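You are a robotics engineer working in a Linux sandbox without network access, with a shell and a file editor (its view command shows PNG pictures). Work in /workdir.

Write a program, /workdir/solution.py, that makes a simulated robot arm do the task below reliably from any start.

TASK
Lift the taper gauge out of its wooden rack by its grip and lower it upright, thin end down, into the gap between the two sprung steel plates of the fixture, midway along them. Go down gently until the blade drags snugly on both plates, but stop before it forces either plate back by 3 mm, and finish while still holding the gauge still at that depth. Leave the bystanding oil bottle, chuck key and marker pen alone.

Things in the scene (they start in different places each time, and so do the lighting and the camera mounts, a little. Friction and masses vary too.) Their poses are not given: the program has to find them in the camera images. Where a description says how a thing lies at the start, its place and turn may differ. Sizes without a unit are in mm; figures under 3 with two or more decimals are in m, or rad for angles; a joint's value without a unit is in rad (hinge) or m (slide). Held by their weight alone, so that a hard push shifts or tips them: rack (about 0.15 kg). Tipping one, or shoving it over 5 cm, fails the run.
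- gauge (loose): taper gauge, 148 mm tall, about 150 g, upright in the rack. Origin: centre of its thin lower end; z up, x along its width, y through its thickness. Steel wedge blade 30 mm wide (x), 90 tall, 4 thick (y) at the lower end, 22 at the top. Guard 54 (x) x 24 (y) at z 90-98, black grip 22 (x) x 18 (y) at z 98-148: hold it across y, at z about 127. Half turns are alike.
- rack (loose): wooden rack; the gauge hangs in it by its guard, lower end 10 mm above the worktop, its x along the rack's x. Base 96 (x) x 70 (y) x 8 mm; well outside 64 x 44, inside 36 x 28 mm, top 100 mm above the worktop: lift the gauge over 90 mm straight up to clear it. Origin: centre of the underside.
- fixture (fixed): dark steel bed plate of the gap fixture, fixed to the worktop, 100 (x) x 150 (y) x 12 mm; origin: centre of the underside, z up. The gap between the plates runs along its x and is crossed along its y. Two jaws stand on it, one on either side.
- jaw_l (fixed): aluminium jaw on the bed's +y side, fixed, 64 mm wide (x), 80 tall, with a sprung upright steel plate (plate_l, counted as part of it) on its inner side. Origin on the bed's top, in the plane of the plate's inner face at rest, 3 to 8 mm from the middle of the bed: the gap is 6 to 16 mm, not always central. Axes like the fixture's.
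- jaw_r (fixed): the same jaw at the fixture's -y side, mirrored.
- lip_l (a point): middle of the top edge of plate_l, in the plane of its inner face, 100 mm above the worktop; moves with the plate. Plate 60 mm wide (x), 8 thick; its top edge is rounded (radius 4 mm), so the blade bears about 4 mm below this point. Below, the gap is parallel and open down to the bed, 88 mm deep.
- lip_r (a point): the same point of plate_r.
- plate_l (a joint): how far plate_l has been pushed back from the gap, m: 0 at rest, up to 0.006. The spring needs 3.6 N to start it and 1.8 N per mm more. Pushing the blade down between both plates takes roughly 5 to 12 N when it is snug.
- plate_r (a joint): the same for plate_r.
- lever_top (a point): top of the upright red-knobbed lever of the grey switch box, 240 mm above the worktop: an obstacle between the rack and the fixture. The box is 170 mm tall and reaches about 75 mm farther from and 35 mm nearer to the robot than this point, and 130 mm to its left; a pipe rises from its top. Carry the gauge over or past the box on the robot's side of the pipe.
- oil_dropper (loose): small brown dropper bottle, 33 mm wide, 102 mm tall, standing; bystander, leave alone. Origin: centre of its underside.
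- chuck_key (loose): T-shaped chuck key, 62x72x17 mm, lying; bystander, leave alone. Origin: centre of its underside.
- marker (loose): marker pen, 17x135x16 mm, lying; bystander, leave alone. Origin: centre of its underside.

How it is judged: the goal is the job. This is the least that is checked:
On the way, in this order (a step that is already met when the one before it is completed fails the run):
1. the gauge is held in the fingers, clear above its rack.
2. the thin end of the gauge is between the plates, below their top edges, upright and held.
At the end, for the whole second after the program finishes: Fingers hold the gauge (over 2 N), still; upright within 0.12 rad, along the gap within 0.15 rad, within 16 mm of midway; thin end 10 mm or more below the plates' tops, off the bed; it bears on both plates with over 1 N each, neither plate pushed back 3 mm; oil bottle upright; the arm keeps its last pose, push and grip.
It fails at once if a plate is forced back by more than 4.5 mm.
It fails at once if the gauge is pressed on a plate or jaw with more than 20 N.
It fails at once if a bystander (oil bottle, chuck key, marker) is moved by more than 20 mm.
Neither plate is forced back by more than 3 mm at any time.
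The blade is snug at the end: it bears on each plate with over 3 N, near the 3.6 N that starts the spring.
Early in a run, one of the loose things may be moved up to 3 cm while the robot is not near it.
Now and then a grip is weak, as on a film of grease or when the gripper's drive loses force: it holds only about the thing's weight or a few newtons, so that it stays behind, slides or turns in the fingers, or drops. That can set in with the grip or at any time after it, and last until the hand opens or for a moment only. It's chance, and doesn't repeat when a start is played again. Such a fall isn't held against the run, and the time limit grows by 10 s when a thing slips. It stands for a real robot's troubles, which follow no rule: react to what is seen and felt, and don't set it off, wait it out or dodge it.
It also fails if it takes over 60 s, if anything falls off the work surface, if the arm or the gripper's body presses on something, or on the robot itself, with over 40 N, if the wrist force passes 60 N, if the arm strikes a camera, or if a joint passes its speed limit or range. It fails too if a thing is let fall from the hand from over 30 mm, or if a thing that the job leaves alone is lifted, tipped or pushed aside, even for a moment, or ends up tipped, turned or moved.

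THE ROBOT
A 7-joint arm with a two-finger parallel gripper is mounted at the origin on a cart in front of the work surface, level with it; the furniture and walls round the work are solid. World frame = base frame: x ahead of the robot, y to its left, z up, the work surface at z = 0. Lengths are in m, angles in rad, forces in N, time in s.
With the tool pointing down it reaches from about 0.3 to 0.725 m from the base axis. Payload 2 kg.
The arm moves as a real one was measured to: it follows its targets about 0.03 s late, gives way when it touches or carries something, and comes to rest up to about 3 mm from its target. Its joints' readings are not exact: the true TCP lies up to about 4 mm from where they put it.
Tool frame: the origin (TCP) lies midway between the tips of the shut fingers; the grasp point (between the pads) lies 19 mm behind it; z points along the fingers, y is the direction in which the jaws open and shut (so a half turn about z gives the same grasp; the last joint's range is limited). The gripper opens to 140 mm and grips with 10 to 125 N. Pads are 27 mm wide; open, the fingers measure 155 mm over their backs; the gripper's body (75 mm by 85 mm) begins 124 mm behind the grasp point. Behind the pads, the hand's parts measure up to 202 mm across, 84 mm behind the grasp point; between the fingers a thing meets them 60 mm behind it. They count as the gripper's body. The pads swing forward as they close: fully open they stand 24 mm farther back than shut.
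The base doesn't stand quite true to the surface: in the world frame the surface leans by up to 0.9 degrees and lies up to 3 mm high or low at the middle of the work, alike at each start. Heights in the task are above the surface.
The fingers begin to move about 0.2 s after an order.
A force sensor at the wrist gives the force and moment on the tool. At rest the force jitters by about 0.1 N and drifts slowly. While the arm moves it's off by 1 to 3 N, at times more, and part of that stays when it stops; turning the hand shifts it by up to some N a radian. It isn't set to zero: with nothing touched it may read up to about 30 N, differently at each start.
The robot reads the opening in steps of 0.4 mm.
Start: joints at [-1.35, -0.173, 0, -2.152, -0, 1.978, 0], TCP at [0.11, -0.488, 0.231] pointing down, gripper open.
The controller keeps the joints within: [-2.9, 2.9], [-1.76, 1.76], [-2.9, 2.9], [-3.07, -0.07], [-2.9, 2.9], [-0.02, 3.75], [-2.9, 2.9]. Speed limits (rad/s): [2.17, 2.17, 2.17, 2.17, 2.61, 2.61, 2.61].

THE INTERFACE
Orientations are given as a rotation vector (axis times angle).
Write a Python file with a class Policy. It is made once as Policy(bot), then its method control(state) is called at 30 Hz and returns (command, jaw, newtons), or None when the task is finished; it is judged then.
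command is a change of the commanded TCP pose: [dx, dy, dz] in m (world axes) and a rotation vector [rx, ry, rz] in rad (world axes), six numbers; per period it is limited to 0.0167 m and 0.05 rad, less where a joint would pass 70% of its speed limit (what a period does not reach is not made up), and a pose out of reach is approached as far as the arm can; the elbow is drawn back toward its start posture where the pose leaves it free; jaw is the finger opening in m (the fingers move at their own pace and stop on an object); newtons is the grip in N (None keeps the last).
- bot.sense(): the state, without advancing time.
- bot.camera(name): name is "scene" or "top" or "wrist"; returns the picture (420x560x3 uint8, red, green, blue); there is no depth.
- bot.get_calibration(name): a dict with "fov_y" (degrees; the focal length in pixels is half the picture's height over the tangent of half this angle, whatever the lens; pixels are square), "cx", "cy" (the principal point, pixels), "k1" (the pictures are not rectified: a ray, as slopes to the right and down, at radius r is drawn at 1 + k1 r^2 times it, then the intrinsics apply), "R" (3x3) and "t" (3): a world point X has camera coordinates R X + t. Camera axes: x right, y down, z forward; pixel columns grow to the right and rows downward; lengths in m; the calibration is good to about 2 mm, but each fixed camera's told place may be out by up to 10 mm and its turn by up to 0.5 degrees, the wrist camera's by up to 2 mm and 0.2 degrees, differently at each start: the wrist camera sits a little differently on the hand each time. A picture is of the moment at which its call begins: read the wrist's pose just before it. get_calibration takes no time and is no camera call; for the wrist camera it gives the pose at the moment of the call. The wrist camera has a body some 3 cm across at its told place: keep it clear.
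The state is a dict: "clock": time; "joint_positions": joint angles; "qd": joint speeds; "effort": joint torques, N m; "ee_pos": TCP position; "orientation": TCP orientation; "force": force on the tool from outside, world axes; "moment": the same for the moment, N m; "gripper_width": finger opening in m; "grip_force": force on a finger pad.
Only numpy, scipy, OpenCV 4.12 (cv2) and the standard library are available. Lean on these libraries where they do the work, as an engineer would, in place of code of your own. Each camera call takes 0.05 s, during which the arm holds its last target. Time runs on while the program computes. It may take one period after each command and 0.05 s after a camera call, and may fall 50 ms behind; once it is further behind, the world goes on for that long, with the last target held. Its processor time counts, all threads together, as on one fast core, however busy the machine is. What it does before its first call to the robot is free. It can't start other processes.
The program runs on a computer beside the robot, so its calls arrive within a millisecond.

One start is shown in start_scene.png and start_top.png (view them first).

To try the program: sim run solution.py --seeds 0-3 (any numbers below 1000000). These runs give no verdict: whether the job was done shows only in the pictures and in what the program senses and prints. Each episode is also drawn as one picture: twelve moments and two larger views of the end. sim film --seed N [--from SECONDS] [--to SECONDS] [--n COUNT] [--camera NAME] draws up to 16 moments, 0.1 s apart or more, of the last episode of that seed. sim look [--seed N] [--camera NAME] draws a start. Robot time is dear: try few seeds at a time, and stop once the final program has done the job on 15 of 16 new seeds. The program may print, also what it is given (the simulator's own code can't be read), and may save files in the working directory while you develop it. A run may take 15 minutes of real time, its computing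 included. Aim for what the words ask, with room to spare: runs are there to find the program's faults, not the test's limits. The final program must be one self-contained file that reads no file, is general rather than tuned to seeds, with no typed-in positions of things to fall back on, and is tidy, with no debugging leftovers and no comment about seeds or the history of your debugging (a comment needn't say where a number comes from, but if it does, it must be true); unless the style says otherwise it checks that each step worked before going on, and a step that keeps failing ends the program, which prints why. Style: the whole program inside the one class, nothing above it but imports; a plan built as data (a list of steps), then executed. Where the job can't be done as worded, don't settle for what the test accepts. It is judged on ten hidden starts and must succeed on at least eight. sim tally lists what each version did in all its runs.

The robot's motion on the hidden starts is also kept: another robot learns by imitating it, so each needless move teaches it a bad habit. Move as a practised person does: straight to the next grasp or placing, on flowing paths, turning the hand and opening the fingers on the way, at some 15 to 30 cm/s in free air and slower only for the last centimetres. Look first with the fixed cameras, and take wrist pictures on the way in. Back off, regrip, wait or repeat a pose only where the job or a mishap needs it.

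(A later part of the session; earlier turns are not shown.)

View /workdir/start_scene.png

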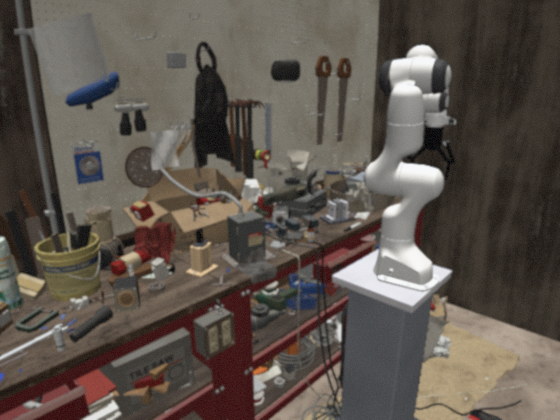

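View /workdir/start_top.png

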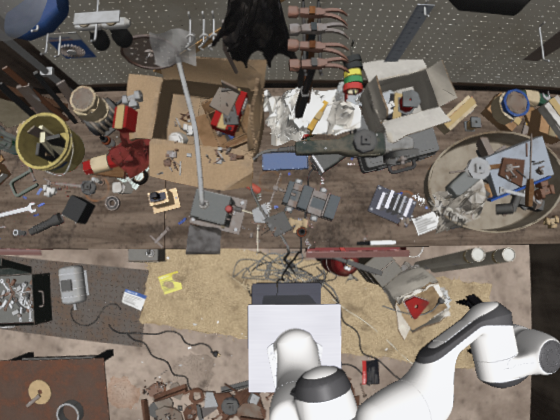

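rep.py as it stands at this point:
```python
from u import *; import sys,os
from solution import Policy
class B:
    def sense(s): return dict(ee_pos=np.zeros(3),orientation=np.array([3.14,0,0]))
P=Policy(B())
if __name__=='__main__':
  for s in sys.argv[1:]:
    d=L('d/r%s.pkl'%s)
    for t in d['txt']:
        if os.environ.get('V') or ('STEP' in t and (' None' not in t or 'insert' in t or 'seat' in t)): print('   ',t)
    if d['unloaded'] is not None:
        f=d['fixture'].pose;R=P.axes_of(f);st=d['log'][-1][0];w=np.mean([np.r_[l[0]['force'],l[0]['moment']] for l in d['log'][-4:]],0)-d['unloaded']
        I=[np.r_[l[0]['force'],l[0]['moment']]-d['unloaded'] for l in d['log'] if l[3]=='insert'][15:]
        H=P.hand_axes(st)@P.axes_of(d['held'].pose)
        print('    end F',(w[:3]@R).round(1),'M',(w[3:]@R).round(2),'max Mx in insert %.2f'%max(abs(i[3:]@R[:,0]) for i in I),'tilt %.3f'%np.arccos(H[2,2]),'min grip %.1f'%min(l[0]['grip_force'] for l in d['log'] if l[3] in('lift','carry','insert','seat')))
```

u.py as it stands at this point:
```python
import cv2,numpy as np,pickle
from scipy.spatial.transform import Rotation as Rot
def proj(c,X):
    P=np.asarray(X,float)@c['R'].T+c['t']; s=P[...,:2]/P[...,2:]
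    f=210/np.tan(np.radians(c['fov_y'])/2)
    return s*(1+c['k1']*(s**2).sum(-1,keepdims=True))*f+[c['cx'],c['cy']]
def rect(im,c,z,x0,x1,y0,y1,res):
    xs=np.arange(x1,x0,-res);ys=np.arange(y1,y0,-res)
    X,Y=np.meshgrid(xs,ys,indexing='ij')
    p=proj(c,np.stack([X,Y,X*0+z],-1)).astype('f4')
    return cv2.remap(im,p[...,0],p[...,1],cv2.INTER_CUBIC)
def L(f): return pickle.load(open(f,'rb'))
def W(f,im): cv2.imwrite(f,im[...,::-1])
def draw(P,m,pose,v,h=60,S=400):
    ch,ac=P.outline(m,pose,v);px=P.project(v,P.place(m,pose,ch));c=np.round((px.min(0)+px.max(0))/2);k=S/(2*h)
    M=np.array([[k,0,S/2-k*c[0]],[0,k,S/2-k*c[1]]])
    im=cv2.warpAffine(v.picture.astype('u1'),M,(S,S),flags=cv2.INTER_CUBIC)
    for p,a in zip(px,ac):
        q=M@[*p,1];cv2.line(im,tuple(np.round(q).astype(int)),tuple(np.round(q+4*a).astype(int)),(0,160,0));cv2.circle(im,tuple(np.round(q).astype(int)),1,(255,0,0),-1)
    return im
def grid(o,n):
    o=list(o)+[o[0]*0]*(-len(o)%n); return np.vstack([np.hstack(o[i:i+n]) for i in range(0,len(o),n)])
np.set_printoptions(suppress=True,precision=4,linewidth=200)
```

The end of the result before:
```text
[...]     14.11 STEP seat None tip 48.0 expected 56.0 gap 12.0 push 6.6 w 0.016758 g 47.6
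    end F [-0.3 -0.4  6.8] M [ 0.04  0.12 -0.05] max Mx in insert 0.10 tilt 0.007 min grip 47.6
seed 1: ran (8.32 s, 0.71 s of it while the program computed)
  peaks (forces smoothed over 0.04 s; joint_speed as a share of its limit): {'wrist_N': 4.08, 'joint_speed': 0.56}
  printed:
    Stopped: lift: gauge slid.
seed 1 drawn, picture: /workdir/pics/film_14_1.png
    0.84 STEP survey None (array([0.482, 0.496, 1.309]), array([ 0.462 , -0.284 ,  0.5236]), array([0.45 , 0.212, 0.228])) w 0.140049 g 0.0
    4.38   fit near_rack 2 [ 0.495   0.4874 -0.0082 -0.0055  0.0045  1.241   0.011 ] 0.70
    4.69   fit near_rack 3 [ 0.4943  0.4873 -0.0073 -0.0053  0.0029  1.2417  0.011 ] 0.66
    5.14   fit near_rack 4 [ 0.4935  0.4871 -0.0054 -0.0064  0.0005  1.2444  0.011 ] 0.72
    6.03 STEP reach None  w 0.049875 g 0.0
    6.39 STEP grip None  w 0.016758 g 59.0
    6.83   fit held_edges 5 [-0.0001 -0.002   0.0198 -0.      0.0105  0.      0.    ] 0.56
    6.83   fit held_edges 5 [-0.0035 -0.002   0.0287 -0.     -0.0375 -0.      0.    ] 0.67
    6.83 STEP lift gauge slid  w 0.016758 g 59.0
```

```bash
cd /workdir; cat > t4.py <<'E'
from rep import *
o=[]
for s in sys.argv[1:]:
    d=L('d/r%s.pkl'%s)
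    g=[l for l in d['log'] if l[3]=='grip'][-1][0]
    p0=P.hand_axes(g).T@(P.point_of(d['rack'].pose,.137)-g['ee_pos']);rel=Rot.from_matrix(P.hand_axes(g).T@P.axes_of(d['rack'].pose)).as_euler('xyz')
    print(s,'from rack',p0,rel)
    for v in d['views'][5:-3]:
        h=P.from_hand(v);h.picture=np.float32(h.picture);m=P.held_edges;pose=np.r_[p0,0,rel[1],0,0]
        ch,ac=P.outline(m,pose,h);px=P.project(h,P.place(m,pose,ch))
        im=cv2.GaussianBlur(h.picture@np.float32(m.colour),(0,0),.6)
        mi,f=P.find_edges(im,px,ac,4);mi[~f]=np.nan
        print(v.phase,np.nanmedian(mi.reshape(-1,8),1).round(2),np.nanstd(mi.reshape(-1,8),1).round(2),f.reshape(-1,8).sum(1))
        h.picture=255*(h.picture/255)**.6;o.append(draw(P,m,pose,h,50,380))
W('d/a.png',grid(o,4))
E
python3 -W ignore t4.py 0 7 1
python3 - <<'E'
from u import *
o=[]
for n in('top','scene'):
  for s in range(8):
    im,c=L('d/s%d.pkl'%s)[n];u,v=proj(c,[.45,.215,.228]).astype(int);o.append(cv2.resize(im[v-20:v+20,u-20:u+20],None,fx=5,fy=5))
W('d/b.png',grid(o,8))
print([round(l[0]['grip_force'],1) for l in L('d/r7.pkl')['log'][140::6]])
E
```

View /workdir/d/a.png

View /workdir/d/b.png

```text
0 from rack [-0.0003  0.0005  0.019 ] [-0.0048  0.0064  0.0004]
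lift [ 0.55 -0.99  1.13  1.65  1.68 -1.37] [0.08 0.07 0.42 0.06 0.11 0.03] [8 8 2 8 7 8]
carry [-0.27 -0.99 -0.61  1.6   3.   -0.47] [0.3  0.06 0.44 0.35 0.28 0.37] [6 8 5 5 7 6]
carry [ 0.57 -0.98 -0.05  1.61  1.71 -1.32] [0.34 0.06 0.53 0.03 0.13 0.49] [5 8 2 8 7 5]
carry [ 0.38 -0.99 -0.2   1.62  2.06 -0.55] [0.35 0.06 0.7  0.04 0.02 0.8 ] [7 8 6 8 3 8]
seat [-0.32 -0.98 -0.59  1.62  2.15 -1.41] [0.38 0.02 0.22 0.06 0.17 0.02] [8 8 7 8 4 8]
7 from rack [-0.0003  0.0003  0.0191] [-0.0016 -0.0029  0.0004]
lift [ 0.73 -1.52  0.18  1.66  2.31 -2.22] [0.27 0.05 0.33 1.24 0.78 0.1 ] [5 8 4 7 7 8]
carry [ 0.24 -1.53  0.68  1.65  2.71 -1.61] [0.26 0.05 0.06 0.08 0.08 0.48] [7 8 2 2 5 4]
carry [ 0.37 -1.53  0.32  2.1   2.53 -1.14] [0.34 0.05 0.36 0.46 0.07 0.7 ] [8 8 2 4 8 6]
carry [ 0.62 -1.53  0.63  1.65   nan -2.39] [0.41 0.05 0.19 0.07  nan 1.41] [7 8 5 3 0 7]
seat [ 0.13 -1.42  0.7   1.72  3.01 -2.01] [0.38 0.06 0.01 0.62 0.25 0.02] [8 8 2 7 5 7]
1 from rack [-0.0006  0.      0.019 ] [-0.0067 -0.0006  0.0006]
lift [-0.45 -0.89 -0.93  1.14   nan -2.87] [0.19 0.01 0.12 0.35  nan 0.05] [6 7 4 6 0 8]
[0.0, 0.0, 0.0, 59.1, 59.1, 47.9, 47.6, 47.6, 47.6, 47.6, 47.6, 47.6, 47.6, 47.6, 47.6, 47.6, 47.6, 47.6, 47.6, 47.6, 47.6, 47.6, 47.6, 47.6, 47.6, 47.6, 47.6, 47.6, 47.6, 47.6, 47.6, 47.6, 47.6, 47.6, 47.8, 47.9, 47.6, 47.6, 47.6, 47.6, 47.6, 47.6]
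```

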